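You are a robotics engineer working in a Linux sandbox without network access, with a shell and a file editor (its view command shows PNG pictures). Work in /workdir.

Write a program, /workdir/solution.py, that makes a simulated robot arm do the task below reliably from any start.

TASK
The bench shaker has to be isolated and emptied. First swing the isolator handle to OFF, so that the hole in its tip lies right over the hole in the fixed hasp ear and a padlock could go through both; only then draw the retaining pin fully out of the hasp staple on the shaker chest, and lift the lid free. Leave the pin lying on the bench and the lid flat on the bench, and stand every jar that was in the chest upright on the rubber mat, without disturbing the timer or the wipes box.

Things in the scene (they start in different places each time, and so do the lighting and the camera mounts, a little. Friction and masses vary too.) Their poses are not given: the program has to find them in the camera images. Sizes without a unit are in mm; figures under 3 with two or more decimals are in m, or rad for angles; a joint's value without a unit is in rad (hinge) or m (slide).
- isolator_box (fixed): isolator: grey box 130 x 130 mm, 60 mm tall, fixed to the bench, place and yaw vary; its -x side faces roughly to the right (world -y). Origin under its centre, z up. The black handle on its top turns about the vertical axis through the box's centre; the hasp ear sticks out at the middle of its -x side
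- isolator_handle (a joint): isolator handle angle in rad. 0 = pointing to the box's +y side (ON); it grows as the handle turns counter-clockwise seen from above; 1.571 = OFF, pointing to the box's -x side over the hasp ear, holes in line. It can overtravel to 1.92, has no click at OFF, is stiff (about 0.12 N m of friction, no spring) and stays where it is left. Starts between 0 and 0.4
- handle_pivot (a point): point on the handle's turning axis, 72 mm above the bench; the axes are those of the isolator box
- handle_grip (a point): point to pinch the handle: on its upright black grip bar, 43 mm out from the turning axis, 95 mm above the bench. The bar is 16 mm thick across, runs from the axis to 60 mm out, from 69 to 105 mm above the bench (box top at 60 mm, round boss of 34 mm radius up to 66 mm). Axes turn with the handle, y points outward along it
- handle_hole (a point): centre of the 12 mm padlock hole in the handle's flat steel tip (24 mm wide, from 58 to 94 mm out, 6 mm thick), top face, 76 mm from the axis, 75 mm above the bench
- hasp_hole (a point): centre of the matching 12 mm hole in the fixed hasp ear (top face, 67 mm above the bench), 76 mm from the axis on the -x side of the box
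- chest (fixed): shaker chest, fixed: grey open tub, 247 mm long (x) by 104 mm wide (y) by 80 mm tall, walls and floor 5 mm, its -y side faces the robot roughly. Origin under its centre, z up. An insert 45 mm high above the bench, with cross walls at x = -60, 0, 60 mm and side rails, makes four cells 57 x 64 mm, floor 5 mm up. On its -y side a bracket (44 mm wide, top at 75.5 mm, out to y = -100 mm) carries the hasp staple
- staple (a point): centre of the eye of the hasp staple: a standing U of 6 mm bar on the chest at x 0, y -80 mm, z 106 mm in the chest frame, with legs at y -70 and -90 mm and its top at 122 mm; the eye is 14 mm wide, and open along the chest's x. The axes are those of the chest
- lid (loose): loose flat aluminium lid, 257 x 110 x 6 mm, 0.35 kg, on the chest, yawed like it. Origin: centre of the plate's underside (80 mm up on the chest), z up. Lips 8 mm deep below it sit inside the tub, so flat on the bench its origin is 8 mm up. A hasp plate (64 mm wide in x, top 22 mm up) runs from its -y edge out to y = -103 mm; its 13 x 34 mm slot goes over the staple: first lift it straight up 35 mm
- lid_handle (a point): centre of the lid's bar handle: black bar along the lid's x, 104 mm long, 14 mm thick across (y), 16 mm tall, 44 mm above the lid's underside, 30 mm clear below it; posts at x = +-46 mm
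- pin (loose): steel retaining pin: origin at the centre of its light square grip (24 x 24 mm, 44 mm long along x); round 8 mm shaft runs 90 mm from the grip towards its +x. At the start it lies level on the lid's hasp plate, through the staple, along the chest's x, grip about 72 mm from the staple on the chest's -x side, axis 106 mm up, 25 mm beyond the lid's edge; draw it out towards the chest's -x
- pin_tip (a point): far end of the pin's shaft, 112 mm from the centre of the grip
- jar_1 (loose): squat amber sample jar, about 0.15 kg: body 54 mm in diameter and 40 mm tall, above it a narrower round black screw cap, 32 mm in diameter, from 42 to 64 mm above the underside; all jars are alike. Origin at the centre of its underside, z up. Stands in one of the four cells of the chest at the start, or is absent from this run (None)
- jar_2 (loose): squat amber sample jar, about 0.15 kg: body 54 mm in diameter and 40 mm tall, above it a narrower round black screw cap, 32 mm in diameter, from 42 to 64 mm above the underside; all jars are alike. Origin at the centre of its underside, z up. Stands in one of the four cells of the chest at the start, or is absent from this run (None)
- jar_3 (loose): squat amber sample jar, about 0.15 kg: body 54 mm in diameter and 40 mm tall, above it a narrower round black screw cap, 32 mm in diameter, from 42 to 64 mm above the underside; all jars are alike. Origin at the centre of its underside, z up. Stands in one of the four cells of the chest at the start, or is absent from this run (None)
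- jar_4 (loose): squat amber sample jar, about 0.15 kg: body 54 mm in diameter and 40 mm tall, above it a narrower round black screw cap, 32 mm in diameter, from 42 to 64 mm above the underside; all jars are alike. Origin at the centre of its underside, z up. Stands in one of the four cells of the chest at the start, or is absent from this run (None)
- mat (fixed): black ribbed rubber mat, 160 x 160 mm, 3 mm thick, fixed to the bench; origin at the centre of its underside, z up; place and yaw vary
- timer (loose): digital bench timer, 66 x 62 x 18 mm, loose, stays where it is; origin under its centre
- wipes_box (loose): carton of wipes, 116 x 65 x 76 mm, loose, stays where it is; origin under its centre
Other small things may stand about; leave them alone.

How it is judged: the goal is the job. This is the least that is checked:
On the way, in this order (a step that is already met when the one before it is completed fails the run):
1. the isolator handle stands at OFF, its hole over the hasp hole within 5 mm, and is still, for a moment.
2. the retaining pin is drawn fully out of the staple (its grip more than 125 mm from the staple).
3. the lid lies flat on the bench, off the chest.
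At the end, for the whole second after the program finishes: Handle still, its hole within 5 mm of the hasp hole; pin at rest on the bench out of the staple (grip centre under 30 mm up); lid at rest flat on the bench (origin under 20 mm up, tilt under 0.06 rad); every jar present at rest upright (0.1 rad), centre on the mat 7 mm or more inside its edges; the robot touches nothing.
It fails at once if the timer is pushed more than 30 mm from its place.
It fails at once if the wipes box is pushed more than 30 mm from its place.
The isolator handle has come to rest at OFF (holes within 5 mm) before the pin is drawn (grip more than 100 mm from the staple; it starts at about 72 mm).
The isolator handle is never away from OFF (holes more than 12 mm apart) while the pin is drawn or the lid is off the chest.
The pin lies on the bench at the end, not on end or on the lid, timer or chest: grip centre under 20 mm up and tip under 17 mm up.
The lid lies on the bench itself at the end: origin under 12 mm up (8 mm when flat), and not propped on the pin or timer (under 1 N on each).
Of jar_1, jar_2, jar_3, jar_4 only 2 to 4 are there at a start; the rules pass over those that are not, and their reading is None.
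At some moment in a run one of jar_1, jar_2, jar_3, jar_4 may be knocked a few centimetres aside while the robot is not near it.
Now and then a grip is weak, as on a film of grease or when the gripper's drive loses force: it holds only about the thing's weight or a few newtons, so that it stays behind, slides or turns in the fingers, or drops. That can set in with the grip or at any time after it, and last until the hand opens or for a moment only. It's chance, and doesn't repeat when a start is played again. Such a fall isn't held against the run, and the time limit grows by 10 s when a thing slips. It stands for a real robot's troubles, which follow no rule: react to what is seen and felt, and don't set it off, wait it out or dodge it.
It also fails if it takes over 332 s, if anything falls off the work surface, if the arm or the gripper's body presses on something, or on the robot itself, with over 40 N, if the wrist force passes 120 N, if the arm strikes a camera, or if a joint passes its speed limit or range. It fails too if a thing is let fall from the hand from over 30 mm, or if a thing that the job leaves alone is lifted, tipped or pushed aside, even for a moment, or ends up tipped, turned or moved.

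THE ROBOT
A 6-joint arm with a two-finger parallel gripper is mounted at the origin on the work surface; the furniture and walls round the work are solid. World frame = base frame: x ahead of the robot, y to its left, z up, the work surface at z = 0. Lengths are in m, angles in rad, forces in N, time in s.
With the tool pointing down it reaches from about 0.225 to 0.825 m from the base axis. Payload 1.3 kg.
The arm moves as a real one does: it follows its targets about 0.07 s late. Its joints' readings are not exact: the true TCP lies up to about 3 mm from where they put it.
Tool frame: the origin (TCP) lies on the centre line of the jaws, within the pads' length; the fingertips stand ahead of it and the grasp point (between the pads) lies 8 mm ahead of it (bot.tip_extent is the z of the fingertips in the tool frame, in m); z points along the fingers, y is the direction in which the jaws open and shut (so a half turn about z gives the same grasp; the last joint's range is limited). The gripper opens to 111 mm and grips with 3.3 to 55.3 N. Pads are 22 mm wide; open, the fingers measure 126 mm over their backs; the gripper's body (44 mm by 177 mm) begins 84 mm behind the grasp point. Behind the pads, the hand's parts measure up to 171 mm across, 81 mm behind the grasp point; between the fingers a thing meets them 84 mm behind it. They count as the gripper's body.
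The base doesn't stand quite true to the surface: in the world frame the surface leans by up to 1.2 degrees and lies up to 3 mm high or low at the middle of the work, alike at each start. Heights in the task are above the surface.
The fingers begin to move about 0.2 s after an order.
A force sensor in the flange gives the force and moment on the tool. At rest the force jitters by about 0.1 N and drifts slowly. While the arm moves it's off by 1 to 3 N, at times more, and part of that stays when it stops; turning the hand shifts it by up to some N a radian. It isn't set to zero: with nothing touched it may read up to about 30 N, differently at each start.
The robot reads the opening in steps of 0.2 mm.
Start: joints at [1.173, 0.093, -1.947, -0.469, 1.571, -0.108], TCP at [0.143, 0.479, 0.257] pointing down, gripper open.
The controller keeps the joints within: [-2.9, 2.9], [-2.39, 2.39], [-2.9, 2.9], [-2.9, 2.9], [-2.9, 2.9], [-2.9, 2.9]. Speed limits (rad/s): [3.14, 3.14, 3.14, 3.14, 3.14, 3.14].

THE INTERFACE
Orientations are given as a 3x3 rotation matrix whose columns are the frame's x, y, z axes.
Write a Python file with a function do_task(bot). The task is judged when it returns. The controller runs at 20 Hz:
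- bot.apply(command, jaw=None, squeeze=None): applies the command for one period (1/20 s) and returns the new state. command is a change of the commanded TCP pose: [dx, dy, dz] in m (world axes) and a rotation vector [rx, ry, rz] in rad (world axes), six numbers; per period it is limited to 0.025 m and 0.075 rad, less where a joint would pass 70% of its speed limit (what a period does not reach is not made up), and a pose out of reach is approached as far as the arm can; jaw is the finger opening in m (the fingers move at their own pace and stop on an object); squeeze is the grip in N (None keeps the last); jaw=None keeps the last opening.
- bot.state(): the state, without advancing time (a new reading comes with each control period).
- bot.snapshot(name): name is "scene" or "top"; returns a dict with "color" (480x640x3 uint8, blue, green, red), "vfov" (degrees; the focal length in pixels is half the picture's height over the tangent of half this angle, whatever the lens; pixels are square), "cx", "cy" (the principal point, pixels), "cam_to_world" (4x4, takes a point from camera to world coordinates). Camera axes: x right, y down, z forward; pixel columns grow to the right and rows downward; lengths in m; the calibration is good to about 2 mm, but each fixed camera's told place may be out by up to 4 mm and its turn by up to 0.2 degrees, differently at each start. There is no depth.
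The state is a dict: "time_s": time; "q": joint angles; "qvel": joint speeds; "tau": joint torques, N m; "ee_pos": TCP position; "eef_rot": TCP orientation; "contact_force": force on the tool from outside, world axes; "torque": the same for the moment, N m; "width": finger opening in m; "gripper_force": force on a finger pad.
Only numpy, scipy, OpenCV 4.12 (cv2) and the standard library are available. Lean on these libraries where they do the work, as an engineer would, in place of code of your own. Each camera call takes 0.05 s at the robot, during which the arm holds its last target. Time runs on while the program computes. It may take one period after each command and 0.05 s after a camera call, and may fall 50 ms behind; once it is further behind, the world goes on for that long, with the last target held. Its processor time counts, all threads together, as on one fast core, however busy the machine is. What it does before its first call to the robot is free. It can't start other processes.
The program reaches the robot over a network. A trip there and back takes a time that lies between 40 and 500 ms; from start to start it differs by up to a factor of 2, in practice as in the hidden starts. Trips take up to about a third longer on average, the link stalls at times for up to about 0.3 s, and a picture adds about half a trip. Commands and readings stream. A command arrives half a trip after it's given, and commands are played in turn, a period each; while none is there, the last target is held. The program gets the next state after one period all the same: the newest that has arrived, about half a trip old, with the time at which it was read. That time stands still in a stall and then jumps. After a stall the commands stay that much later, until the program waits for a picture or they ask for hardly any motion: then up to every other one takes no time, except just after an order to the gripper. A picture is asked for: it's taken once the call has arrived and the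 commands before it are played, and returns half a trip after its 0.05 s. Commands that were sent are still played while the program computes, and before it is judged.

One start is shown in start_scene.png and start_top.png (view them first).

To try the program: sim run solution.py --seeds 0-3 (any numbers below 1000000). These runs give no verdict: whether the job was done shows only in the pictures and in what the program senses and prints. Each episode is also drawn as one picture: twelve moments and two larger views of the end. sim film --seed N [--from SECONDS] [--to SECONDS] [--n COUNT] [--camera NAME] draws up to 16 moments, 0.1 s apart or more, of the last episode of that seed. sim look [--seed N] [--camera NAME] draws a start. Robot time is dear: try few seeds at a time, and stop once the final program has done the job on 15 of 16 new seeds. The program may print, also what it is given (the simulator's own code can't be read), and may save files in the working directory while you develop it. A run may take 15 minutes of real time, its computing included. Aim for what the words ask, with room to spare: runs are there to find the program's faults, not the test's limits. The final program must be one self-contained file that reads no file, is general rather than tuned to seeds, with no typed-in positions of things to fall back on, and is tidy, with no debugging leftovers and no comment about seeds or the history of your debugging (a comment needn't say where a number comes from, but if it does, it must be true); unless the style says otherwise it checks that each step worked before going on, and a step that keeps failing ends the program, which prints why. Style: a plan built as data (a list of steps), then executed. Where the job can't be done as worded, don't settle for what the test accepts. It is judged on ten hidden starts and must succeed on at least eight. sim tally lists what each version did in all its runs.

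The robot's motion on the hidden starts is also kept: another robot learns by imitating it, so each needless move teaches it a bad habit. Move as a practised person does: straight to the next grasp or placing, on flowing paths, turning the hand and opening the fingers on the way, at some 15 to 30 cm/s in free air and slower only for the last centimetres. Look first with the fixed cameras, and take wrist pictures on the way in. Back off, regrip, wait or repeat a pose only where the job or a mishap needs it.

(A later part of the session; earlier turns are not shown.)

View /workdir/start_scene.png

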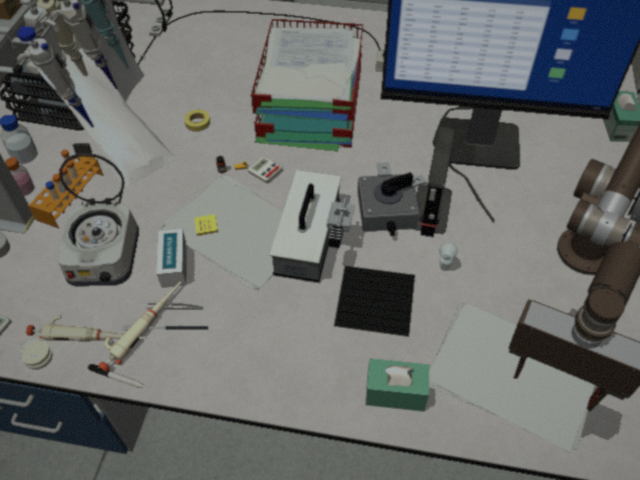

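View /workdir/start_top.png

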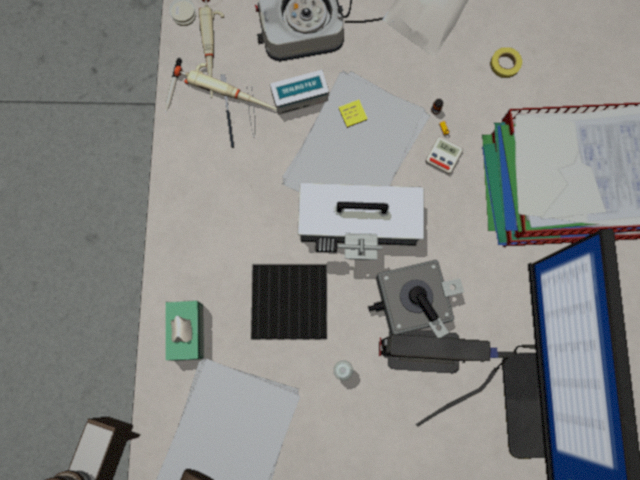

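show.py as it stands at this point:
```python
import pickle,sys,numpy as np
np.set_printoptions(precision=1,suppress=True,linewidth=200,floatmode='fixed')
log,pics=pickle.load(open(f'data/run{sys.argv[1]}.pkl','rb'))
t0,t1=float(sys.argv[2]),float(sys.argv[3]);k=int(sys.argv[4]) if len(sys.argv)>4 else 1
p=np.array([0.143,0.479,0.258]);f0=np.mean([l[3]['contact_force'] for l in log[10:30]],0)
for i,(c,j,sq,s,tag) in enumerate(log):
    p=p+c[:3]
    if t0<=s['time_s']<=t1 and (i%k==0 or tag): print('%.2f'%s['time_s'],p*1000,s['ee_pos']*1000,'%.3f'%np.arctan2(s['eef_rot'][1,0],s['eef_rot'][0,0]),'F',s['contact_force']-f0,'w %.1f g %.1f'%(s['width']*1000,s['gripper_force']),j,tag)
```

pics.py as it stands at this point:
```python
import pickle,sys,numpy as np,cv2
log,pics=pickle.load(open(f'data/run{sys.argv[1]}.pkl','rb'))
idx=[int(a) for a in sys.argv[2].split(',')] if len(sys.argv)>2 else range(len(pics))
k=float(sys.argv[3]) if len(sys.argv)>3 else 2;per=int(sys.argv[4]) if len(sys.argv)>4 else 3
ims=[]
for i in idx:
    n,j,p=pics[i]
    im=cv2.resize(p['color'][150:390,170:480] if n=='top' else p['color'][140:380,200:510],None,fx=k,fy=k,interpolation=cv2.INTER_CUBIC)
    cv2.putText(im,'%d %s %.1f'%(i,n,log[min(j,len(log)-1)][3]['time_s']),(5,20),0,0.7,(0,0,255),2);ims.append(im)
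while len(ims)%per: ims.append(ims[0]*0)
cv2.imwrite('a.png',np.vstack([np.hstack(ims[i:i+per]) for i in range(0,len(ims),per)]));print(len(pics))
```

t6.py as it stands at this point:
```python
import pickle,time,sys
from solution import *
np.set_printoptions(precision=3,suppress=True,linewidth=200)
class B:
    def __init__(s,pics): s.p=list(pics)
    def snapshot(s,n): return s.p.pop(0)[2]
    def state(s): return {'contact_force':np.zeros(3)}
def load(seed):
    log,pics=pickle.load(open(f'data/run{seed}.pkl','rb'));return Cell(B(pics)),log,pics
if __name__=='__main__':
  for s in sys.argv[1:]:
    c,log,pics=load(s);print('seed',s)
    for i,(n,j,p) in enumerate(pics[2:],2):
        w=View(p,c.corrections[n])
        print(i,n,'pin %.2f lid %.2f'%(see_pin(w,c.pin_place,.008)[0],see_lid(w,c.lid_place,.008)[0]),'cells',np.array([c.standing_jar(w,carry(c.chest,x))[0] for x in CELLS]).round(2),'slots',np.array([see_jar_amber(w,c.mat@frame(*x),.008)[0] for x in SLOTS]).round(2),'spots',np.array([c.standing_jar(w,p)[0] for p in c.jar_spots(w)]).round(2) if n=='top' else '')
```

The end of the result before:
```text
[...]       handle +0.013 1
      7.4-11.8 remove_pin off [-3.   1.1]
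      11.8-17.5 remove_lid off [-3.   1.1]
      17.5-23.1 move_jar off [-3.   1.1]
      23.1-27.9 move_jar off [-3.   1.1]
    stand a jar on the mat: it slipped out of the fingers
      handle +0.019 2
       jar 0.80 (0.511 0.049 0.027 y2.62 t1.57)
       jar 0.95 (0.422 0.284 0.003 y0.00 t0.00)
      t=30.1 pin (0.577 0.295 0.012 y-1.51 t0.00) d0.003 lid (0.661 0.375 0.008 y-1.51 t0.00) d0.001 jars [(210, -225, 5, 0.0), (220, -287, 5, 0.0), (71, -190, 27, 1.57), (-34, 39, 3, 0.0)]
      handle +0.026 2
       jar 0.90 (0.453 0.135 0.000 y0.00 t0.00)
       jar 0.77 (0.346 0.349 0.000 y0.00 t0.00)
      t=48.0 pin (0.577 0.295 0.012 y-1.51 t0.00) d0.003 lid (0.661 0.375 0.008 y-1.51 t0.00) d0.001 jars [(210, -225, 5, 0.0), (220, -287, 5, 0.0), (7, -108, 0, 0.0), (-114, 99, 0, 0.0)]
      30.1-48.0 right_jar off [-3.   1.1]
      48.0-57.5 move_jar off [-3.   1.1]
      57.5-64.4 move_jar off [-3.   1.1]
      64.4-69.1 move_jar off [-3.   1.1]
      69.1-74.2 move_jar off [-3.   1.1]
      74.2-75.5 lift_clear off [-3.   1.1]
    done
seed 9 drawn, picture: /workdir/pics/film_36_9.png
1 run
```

```bash
cd /workdir; for s in 9 10 11; do cp data/run$s.pkl data/runi$s.pkl; done; python3 - <<'E'
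import pickle,numpy as np
np.set_printoptions(precision=2,suppress=True,linewidth=200)
for s,a,b,k in ((10,28.5,31,4),(11,26,44,8)):
    log,pics=pickle.load(open(f'data/run{s}.pkl','rb'));print(s,[(i,p[0],round(log[min(p[1],len(log)-1)][3]['time_s'])) for i,p in enumerate(pics)])
    f0=log[0][3]['contact_force']
    for i,l in enumerate(log):
        st=l[3]
        if a<st['time_s']<b and i%k==0: print('%.1f'%st['time_s'],st['q'],(st['ee_pos']*1000).round(),st['eef_rot'][:,2],(st['contact_force']-f0).round(),round(st['width']*1000))
E
python3 show.py 11 4 8 2;  python3 pics.py 11 2,6,7 3 3
```

View /workdir/pics/film_34_10.png

View /workdir/a.png

```text
10 [(0, 'top', 1), (1, 'scene', 1), (2, 'top', 9), (3, 'top', 14), (4, 'top', 17), (5, 'top', 20), (6, 'top', 26), (7, 'scene', 26)]
28.6 [ 0.41  0.17 -2.36 -1.18  1.5   0.16] [411. 220. 170.] [ 0.23  0.02 -0.97] [ 1.  2. -1.] 46
28.8 [ 0.32  0.24 -2.35 -1.26  1.5   0.2 ] [441. 187. 156.] [ 0.25  0.01 -0.97] [1. 1. 0.] 46
29.0 [ 0.24  0.32 -2.32 -1.33  1.5   0.25] [474. 156. 145.] [ 0.27 -0.01 -0.96] [ 2.  1. -3.] 46
29.1 [ 0.2   0.36 -2.3  -1.37  1.49  0.28] [493. 138. 139.] [ 0.28 -0.02 -0.96] [ 2.  2. -1.] 46
29.4 [ 0.16  0.48 -2.29 -1.49  1.49  0.31] [511. 120. 105.] [ 0.3  -0.04 -0.95] [2. 0. 0.] 46
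29.6 [ 0.17  0.53 -2.28 -1.53  1.49  0.32] [513. 123.  91.] [ 0.29 -0.03 -0.96] [ 2.  0. -1.] 46
29.8 [ 0.16  0.56 -2.28 -1.56  1.49  0.32] [517. 123.  82.] [ 0.3  -0.03 -0.95] [1. 1. 0.] 46
30.0 [ 0.16  0.6  -2.27 -1.59  1.49  0.32] [521. 121.  72.] [ 0.3  -0.03 -0.95] [1. 1. 1.] 46
30.2 [ 0.16  0.63 -2.26 -1.61  1.49  0.32] [524. 120.  62.] [ 0.3  -0.03 -0.95] [ 2.  0. -1.] 46
30.4 [ 0.15  0.66 -2.25 -1.63  1.49  0.32] [527. 120.  53.] [ 0.3  -0.03 -0.95] [ 1.  1. -1.] 46
11 [(0, 'top', 1), (1, 'scene', 1), (2, 'top', 10), (3, 'top', 15), (4, 'top', 18), (5, 'top', 21), (6, 'top', 27), (7, 'scene', 27), (8, 'top', 43), (9, 'scene', 43)]
27.1 [ 1.17  0.1  -1.94 -0.47  1.57 -0.11] [145. 483. 258.] [ 0. -0. -1.] [ 0. -1.  0.] 48
27.6 [ 1.14  0.1  -1.94 -0.47  1.58 -0.11] [157. 476. 255.] [-0.01 -0.   -1.  ] [-2.  1. -0.] 46
27.9 [ 0.95  0.08 -2.   -0.47  1.58 -0.11] [231. 419. 239.] [-0.03 -0.03 -1.  ] [-1.  1.  0.] 46
28.4 [ 0.77  0.08 -2.02 -0.46  1.61 -0.12] [293. 369. 229.] [-0.08 -0.02 -1.  ] [-2.  2.  1.] 46
28.8 [ 0.56  0.15 -1.99 -0.43  1.6  -0.13] [371. 301. 207.] [-0.13 -0.04 -0.99] [-0.  0.  0.] 46
29.1 [ 0.37  0.25 -1.89 -0.4   1.61 -0.11] [448. 241. 190.] [-0.18 -0.03 -0.98] [-1.  3.  1.] 46
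29.5 [ 0.22  0.39 -1.74 -0.33  1.61 -0.06] [523. 182. 173.] [-0.22 -0.02 -0.97] [-1.  1.  2.] 46
29.9 [ 0.09  0.56 -1.5  -0.23  1.61  0.03] [606. 117. 155.] [-0.27  0.01 -0.96] [-1.  2.  2.] 46
30.4 [ 0.    0.72 -1.31 -0.16  1.61  0.1 ] [664.  63. 124.] [-0.29  0.04 -0.96] [-1. -1.  1.] 46
30.7 [ 0.01  0.74 -1.35 -0.23  1.62  0.1 ] [663.  71.  99.] [-0.29  0.05 -0.96] [-0.  2.  1.] 46
31.1 [ 0.01  0.76 -1.39 -0.28  1.62  0.1 ] [657.  72.  80.] [-0.29  0.05 -0.96] [-1.  2.  2.] 46
31.6 [ 0.01  0.76 -1.39 -0.28  1.62  0.1 ] [657.  72.  80.] [-0.29  0.05 -0.96] [-1.  2.  1.] 46
32.0 [ 0.01  0.76 -1.39 -0.28  1.62  0.1 ] [657.  72.  80.] [-0.29  0.05 -0.96] [-0.  2.  1.] 31
32.4 [ 0.01  0.74 -1.33 -0.2   1.62  0.1 ] [662.  70. 102.] [-0.3   0.05 -0.95] [ 1.  1. -0.] 31
32.8 [ 0.01  0.66 -1.28 -0.08  1.66  0.23] [658.  80. 167.] [-0.29  0.08 -0.95] [ 0.  2. -1.] 31
33.1 [ 0.07  0.59 -1.43 -0.22  1.78  0.68] [630. 142. 170.] [-0.24  0.19 -0.95] [-0.  3.  0.] 31
33.5 [ 0.15  0.52 -1.6  -0.44  1.86  1.17] [603. 203. 169.] [-0.15  0.26 -0.95] [-0.  1.  1.] 31
33.9 [ 0.24  0.49 -1.75 -0.71  1.88  1.69] [576. 263. 169.] [-0.04  0.3  -0.95] [0. 3. 0.] 31
34.4 [ 0.37  0.49 -1.85 -0.96  1.82  2.26] [547. 326. 171.] [ 0.08  0.3  -0.95] [1. 2. 1.] 31
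34.7 [ 0.46  0.49 -1.87 -1.06  1.75  2.58] [530. 364. 176.] [ 0.15  0.27 -0.95] [ 0.  3. -0.] 31
35.1 [ 0.47  0.5  -1.85 -1.01  1.72  2.59] [526. 365. 168.] [ 0.13  0.23 -0.96] [-1.  3. -1.] 31
35.5 [ 0.53  0.55 -1.63 -0.58  1.56  2.63] [529. 368. 151.] [-0.02 -0.03 -1.  ] [ 1.  4. -1.] 31
36.0 [ 0.58  0.7  -1.33 -0.13  1.43  2.7 ] [529. 378. 127.] [-0.19 -0.3  -0.93] [ 1.  4. -0.] 31
36.4 [ 0.59  0.77 -1.34 -0.18  1.41  2.71] [532. 377.  82.] [-0.2  -0.33 -0.92] [ 1.  4. -2.] 31
36.7 [ 0.59  0.78 -1.35 -0.21  1.4   2.71] [532. 377.  73.] [-0.19 -0.33 -0.92] [ 2.  4. -0.] 31
37.2 [ 0.59  0.78 -1.35 -0.21  1.4   2.71] [532. 377.  73.] [-0.19 -0.33 -0.92] [ 1.  4. -0.] 76
37.5 [ 0.59  0.77 -1.35 -0.18  1.4   2.71] [527. 374.  75.] [-0.21 -0.34 -0.92] [ 0.  3. -2.] 78
37.9 [ 0.58  0.68 -1.35 -0.16  1.42  2.7 ] [532. 380. 139.] [-0.16 -0.28 -0.95] [2. 4. 1.] 78
38.4 [ 0.53  0.54 -1.66 -0.65  1.58  2.62] [530. 375. 161.] [ 0.02  0.02 -1.  ] [1. 3. 0.] 78
38.8 [ 0.47  0.49 -1.86 -1.04  1.72  2.59] [531. 367. 176.] [ 0.16  0.25 -0.95] [-0.  2.  1.] 78
39.1 [ 0.47  0.45 -1.86 -1.    1.74  2.59] [525. 364. 193.] [ 0.15  0.26 -0.95] [1. 3. 1.] 78
39.6 [ 0.52  0.32 -1.86 -0.9   1.69  2.88] [496. 373. 254.] [ 0.19  0.25 -0.95] [2. 2. 1.] 78
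40.0 [ 0.35  0.21 -1.99 -0.88  1.75  2.89] [498. 277. 254.] [ 0.17  0.25 -0.95] [1. 3. 3.] 78
40.4 [ 0.11  0.05 -2.15 -0.83  1.83  2.89] [472. 157. 255.] [ 0.16  0.27 -0.95] [2. 1. 3.] 78
40.8 [-0.18 -0.18 -2.32 -0.71  1.9   2.89] [409.  48. 257.] [ 0.18  0.29 -0.94] [2. 3. 0.] 78
41.2 [-0.52 -0.49 -2.46 -0.47  1.95  2.89] [315. -31. 258.] [ 0.24  0.29 -0.93] [1. 1. 0.] 78
41.5 [-0.88 -0.85 -2.51 -0.11  1.96  2.89] [222. -60. 260.] [ 0.3   0.23 -0.92] [ 0.  1. -0.] 78
42.0 [-1.31 -1.21 -2.47  0.35  1.93  2.89] [144. -52. 255.] [ 0.33  0.13 -0.93] [-0.  1. -1.] 78
43.0 [-1.46 -1.26 -2.43  0.47  1.92  2.88] [130. -50. 259.] [ 0.33  0.11 -0.94] [-1. -0.  1.] 78
43.4 [-1.41 -1.03 -2.5   0.17  1.94  2.9 ] [ 147. -106.  251.] [ 0.35  0.12 -0.93] [-1.  0.  1.] 54
4.07 [444.3 -67.0 107.6] [444.8 -66.8 169.0] 0.183 F [-1.5 -0.1  2.4] w 48.1 g 0.0 0.048 
4.18 [444.3 -66.9 106.4] [444.1 -65.4 141.5] 0.185 F [-3.2  1.4 -3.2] w 48.1 g 0.0 0.048 
4.26 [444.3 -66.9 106.4] [444.5 -66.7 128.8] 0.181 F [-0.9  1.6 -1.4] w 48.1 g 0.0 0.0 
4.38 [444.3 -66.9 106.4] [444.5 -66.8 113.9] 0.180 F [-0.3  0.8 -0.1] w 48.1 g 0.0 0.0 
4.47 [444.3 -66.9 106.4] [444.6 -66.3 108.7] 0.181 F [-0.7  1.4  0.3] w 48.1 g 0.0 0.0 
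4.58 [444.3 -66.9 106.4] [445.0 -65.3 107.5] 0.183 F [-1.0  0.6 -0.0] w 48.1 g 0.0 0.0 
4.67 [444.3 -66.9 106.4] [445.4 -63.5 107.2] 0.183 F [-0.9  0.4 -0.3] w 48.1 g 0.0 0.0 
4.76 [444.3 -66.9 106.4] [445.1 -64.1 106.8] 0.182 F [-1.0  1.2 -0.4] w 43.6 g 0.0 0.0 
4.88 [444.3 -66.9 106.4] [444.5 -65.8 106.4] 0.180 F [-0.4  1.2  0.2] w 26.9 g 0.0 0.0 
4.98 [444.3 -66.9 106.4] [444.5 -63.7 106.0] 0.188 F [-3.1  2.9  2.1] w 15.7 g 40.0 0.0 
5.08 [444.4 -66.7 106.4] [444.5 -63.7 106.0] 0.188 F [-3.1  4.0  1.9] w 15.7 g 40.0 0.0 
5.18 [444.8 -67.3 106.4] [444.5 -63.7 106.0] 0.188 F [-2.2  5.0  1.7] w 15.7 g 40.0 0.0 
5.28 [445.7 -69.6 106.4] [444.5 -63.7 106.0] 0.189 F [-1.3  5.1  1.2] w 15.7 g 40.0 0.0 
5.38 [447.1 -73.2 106.3] [444.6 -64.3 105.9] 0.203 F [-2.2  5.3  3.4] w 15.7 g 40.0 0.0 
5.48 [449.1 -77.1 106.3] [444.9 -65.9 105.9] 0.240 F [0.7 4.2 2.8] w 15.7 g 39.9 0.0 
5.58 [451.5 -80.8 106.2] [445.7 -68.8 105.9] 0.307 F [1.8 3.2 3.4] w 15.7 g 40.0 0.0 
5.65 [454.4 -84.4 106.2] [446.7 -71.5 105.8] 0.372 F [1.9 3.9 1.4] w 15.7 g 40.0 0.0 
5.78 [457.6 -87.7 106.2] [449.2 -76.9 105.8] 0.502 F [1.5 1.3 2.2] w 15.7 g 40.0 0.0 
5.88 [461.2 -90.8 106.1] [451.7 -80.9 105.7] 0.608 F [3.2 1.5 2.4] w 15.7 g 40.0 0.0 
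5.97 [465.1 -93.4 106.1] [454.7 -84.8 105.7] 0.714 F [3.1 1.6 1.1] w 15.7 g 40.0 0.0 
6.08 [469.3 -95.7 106.1] [458.0 -88.2 105.6] 0.820 F [2.7 1.7 1.6] w 15.7 g 40.1 0.0 
6.18 [473.7 -97.5 106.1] [462.0 -91.6 105.6] 0.935 F [3.8 1.2 1.2] w 15.7 g 40.1 0.0 
6.28 [478.3 -98.9 106.1] [465.7 -94.1 105.6] 1.032 F [4.7 0.6 1.2] w 15.7 g 40.1 0.0 
6.37 [483.0 -99.8 106.1] [469.6 -96.2 105.6] 1.130 F [4.9 0.4 0.9] w 15.7 g 40.1 0.0 
6.47 [ 487.5 -100.2  106.2] [474.5 -98.2 105.6] 1.245 F [ 4.2  1.8 -0.5] w 15.7 g 40.1 0.0 
6.58 [ 490.7 -100.2  106.2] [479.5 -99.6 105.6] 1.361 F [6.1 2.2 0.5] w 15.7 g 40.2 0.0 
6.67 [ 492.7 -100.3  106.2] [ 483.9 -100.4  105.6] 1.457 F [ 6.7  2.5 -0.5] w 15.7 g 40.2 0.0 
6.78 [ 493.4 -100.4  106.2] [ 488.4 -100.8  105.6] 1.557 F [7.5 4.6 0.1] w 15.7 g 40.2 0.0 
6.88 [ 493.6 -100.5  106.2] [ 491.4 -100.8  105.6] 1.621 F [7.4 4.4 1.8] w 15.7 g 40.2 0.0 
6.97 [ 493.8 -100.5  106.2] [ 492.8 -100.7  105.6] 1.651 F [7.5 4.6 1.4] w 15.7 g 40.2 0.0 
7.05 [ 493.9 -100.6  106.2] [ 493.3 -100.7  105.6] 1.663 F [5.8 5.6 2.2] w 15.7 g 40.2 0.0 
7.17 [ 493.9 -100.6  106.2] [ 493.5 -100.7  105.6] 1.666 F [5.0 5.3 3.0] w 15.7 g 40.2 0.048 
7.28 [ 493.9 -100.6  106.2] [ 493.6 -100.7  105.6] 1.667 F [4.3 5.7 3.6] w 15.7 g 40.2 0.048 
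7.38 [ 493.9 -100.6  106.2] [ 493.6 -100.7  105.6] 1.667 F [4.3 5.4 3.7] w 15.7 g 40.2 0.048 
7.46 [ 493.9 -100.6  106.8] [ 493.6 -100.7  105.6] 1.667 F [4.3 5.3 3.6] w 15.7 g 40.2 0.048 remove_pin 
7.57 [ 493.9 -100.7  111.8] [ 491.5 -104.2  104.7] 1.682 F [ 0.1  0.7 -0.0] w 21.1 g 0.0 0.048 
7.67 [ 493.8 -100.9  124.0] [ 490.4 -106.6  104.0] 1.669 F [0.5 0.7 0.6] w 36.8 g 0.0 0.048 
7.78 [494.0 -99.9 143.0] [ 488.9 -105.9  103.5] 1.674 F [ 1.6 -0.6 -1.0] w 46.8 g 0.0 0.048 
7.87 [496.0 -92.3 159.8] [ 489.5 -104.7  111.3] 1.678 F [ 0.1 -0.9 -1.0] w 47.9 g 0.0 0.048 
7.98 [499.9 -77.2 169.0] [ 490.7 -102.5  131.1] 1.682 F [0.6 1.0 0.0] w 48.1 g 0.0 0.048 
10
```

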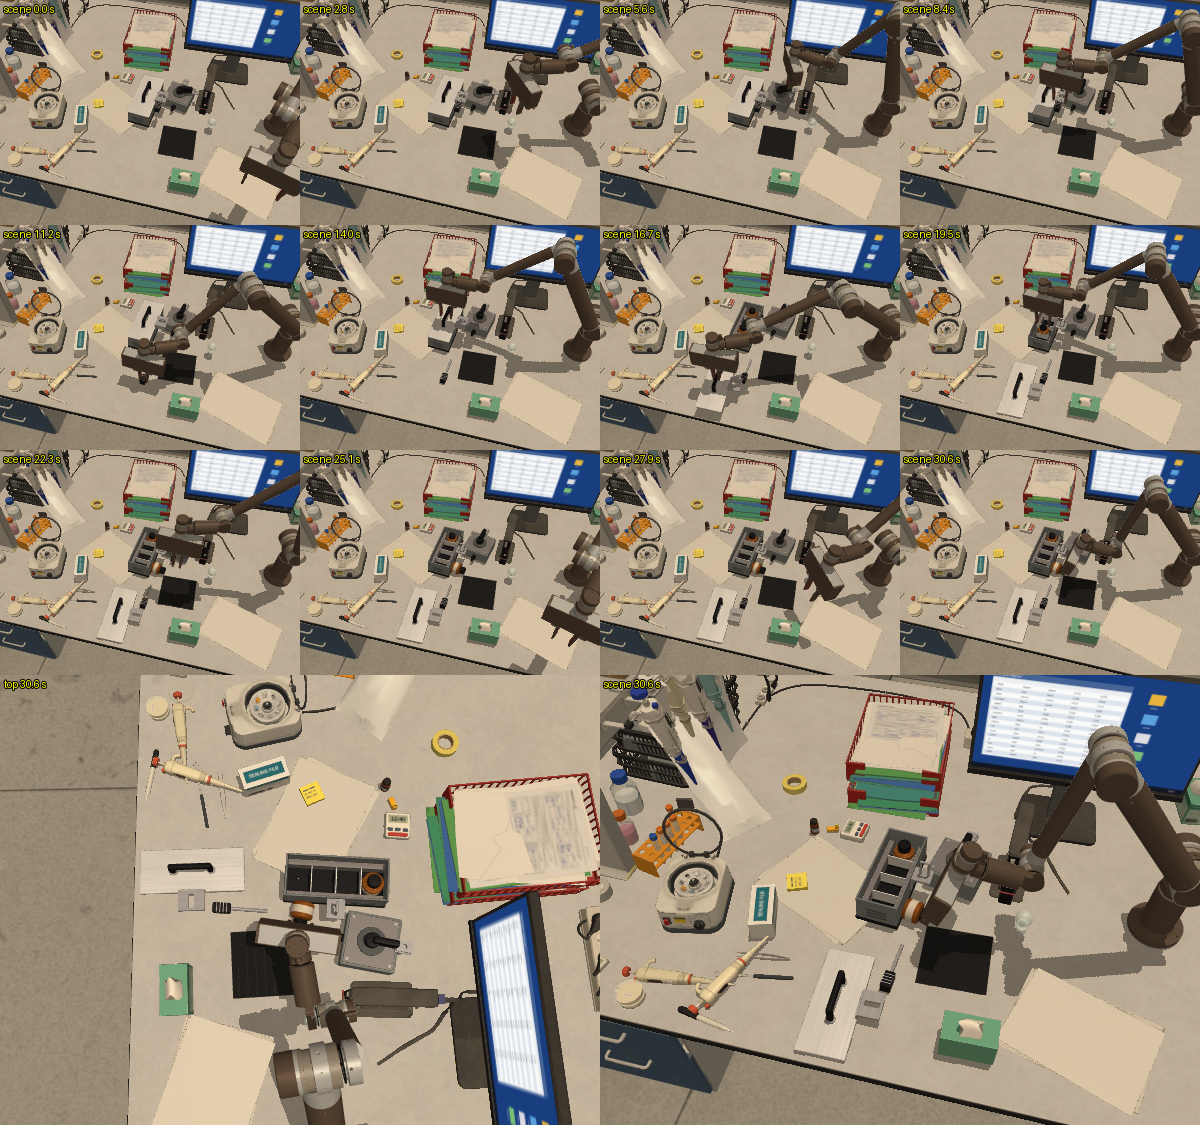

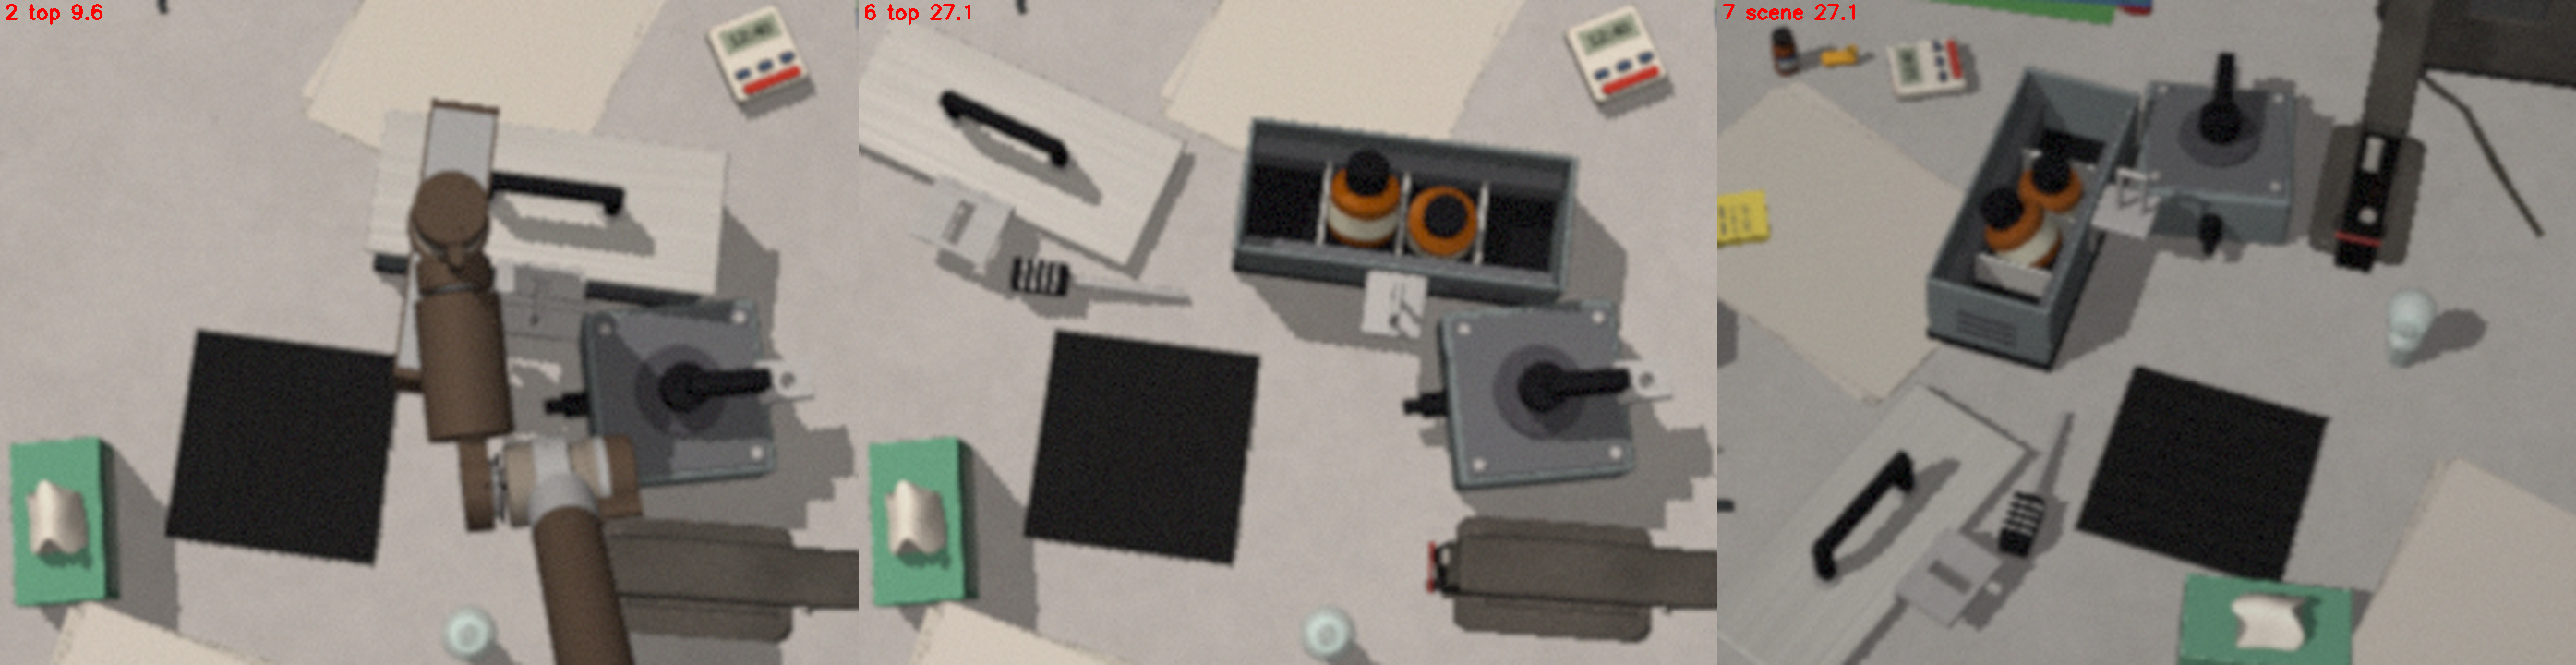

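```bash
cd /workdir; cat > t11.py <<'E'
from t6 import *
Q=[];P=[];Z=[]
for s in ('i9','i11','h7','i10'):
    log,_=pickle.load(open(f'data/run{s}.pkl','rb'))
    for l in log[::5]: Q.append(l[3]['q']);P.append(l[3]['ee_pos']);Z.append(l[3]['eef_rot'][:,2])
Q,P,Z=map(np.array,(Q,P,Z))
r=np.c_[np.cos(Q[:,0]),np.sin(Q[:,0]),0*Q[:,0]];t=np.c_[-r[:,1],r[:,0],0*Q[:,0]];U=np.tile(UP,(len(Q),1))
d=lambda a:np.sin(a)[:,None]*r+np.cos(a)[:,None]*U
a1=Q[:,1];a2=a1-Q[:,2];a3=a2+Q[:,3]
cols=[U,t,r,d(a1),d(a1+np.pi/2),d(a2),d(a2+np.pi/2),d(a3),d(a3+np.pi/2),Z]
A=np.stack([c.ravel() for c in cols],1);x,res,*_=np.linalg.lstsq(A,P.ravel(),rcond=None);print(x,np.std(A@x-P.ravel()))
ims=[]
for s in ('1','2','3','4','f5','g6','g7','g8','h7','h9','h10','i9','i10','i11'):
    c,log,pics=load(s)
    k=[i for i,l in enumerate(log) if l[1]==0.0][0];k=[i for i,l in enumerate(log) if i>k and l[1]!=0.0][0]
    felt=heading(log[k+4][3]['eef_rot'])-heading(c.isolator)
    i=[i for i in range(2,len(pics)-1) if pics[i][0]=='top' and pics[i+1][0]=='scene'][0]
    vs=[View(pics[i+k][2],c.corrections[n]) for k,n in enumerate(('top','scene'))];o=[]
    for v in ([vs[0]],[vs[1]],vs): c.measure_handle(v);o.append(c.handle-OFF)
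    print(s,'felt %.3f'%felt,np.array(o),'yaw %.3f'%heading(c.isolator))
    Xg,Yg=np.meshgrid(np.arange(-.11,-.02,.0003),np.arange(.03,-.03,-.0003));col=[]
    for v,z in ((c.first_views[0],0.067),(vs[0],0.075)):
        uv=v.project(carry(c.isolator,np.dstack([Xg,Yg,0*Xg+z]))).astype(np.float32);a=cv2.remap(v.color,uv[...,0],uv[...,1],cv2.INTER_CUBIC);a=np.clip((a-60.)*1.7,0,255).astype(np.uint8);cv2.circle(a,(113,100),20,(0,0,255));cv2.putText(a,s,(5,20),0,.6,(0,0,255));col.append(a[:200,:270])
    ims.append(np.vstack(col))
cv2.imwrite('a.png',np.vstack([np.hstack(ims[:7]),np.hstack(ims[7:])]))
E
OMP_NUM_THREADS=1 python3 t11.py
```

View /workdir/a.png

```text
[ 0.206  0.054 -0.     0.411 -0.     0.337  0.     0.158  0.     0.205] 3.5458417235837104e-16
1 felt 0.005 [0.005 0.026 0.012] yaw 1.458
2 felt 0.014 [-0.01   0.018 -0.003] yaw 1.583
3 felt 0.015 [0.012 0.009 0.009] yaw 1.650
4 felt 0.012 [-0.005  0.014  0.004] yaw 1.566
f5 felt -0.011 [-0.031  0.004 -0.022] yaw 1.460
g6 felt 0.006 [-0.004 -0.001 -0.002] yaw 1.597
g7 felt -0.006 [-0.015 -0.019 -0.02 ] yaw 1.389
g8 felt -0.012 [-0.015 -0.01  -0.013] yaw 1.542
h7 felt -0.004 [-0.009 -0.023 -0.018] yaw 1.389
h9 felt -0.002 [-0.    0.02 -0.02] yaw 1.301
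h10 felt -0.005 [-0.027 -0.026 -0.027] yaw 1.356
i9 felt 0.013 [0.01  0.031 0.019] yaw 1.301
i10 felt 0.010 [-0.008 -0.012 -0.008] yaw 1.356
i11 felt -0.003 [-0.037 -0.043 -0.04 ] yaw 1.670
```

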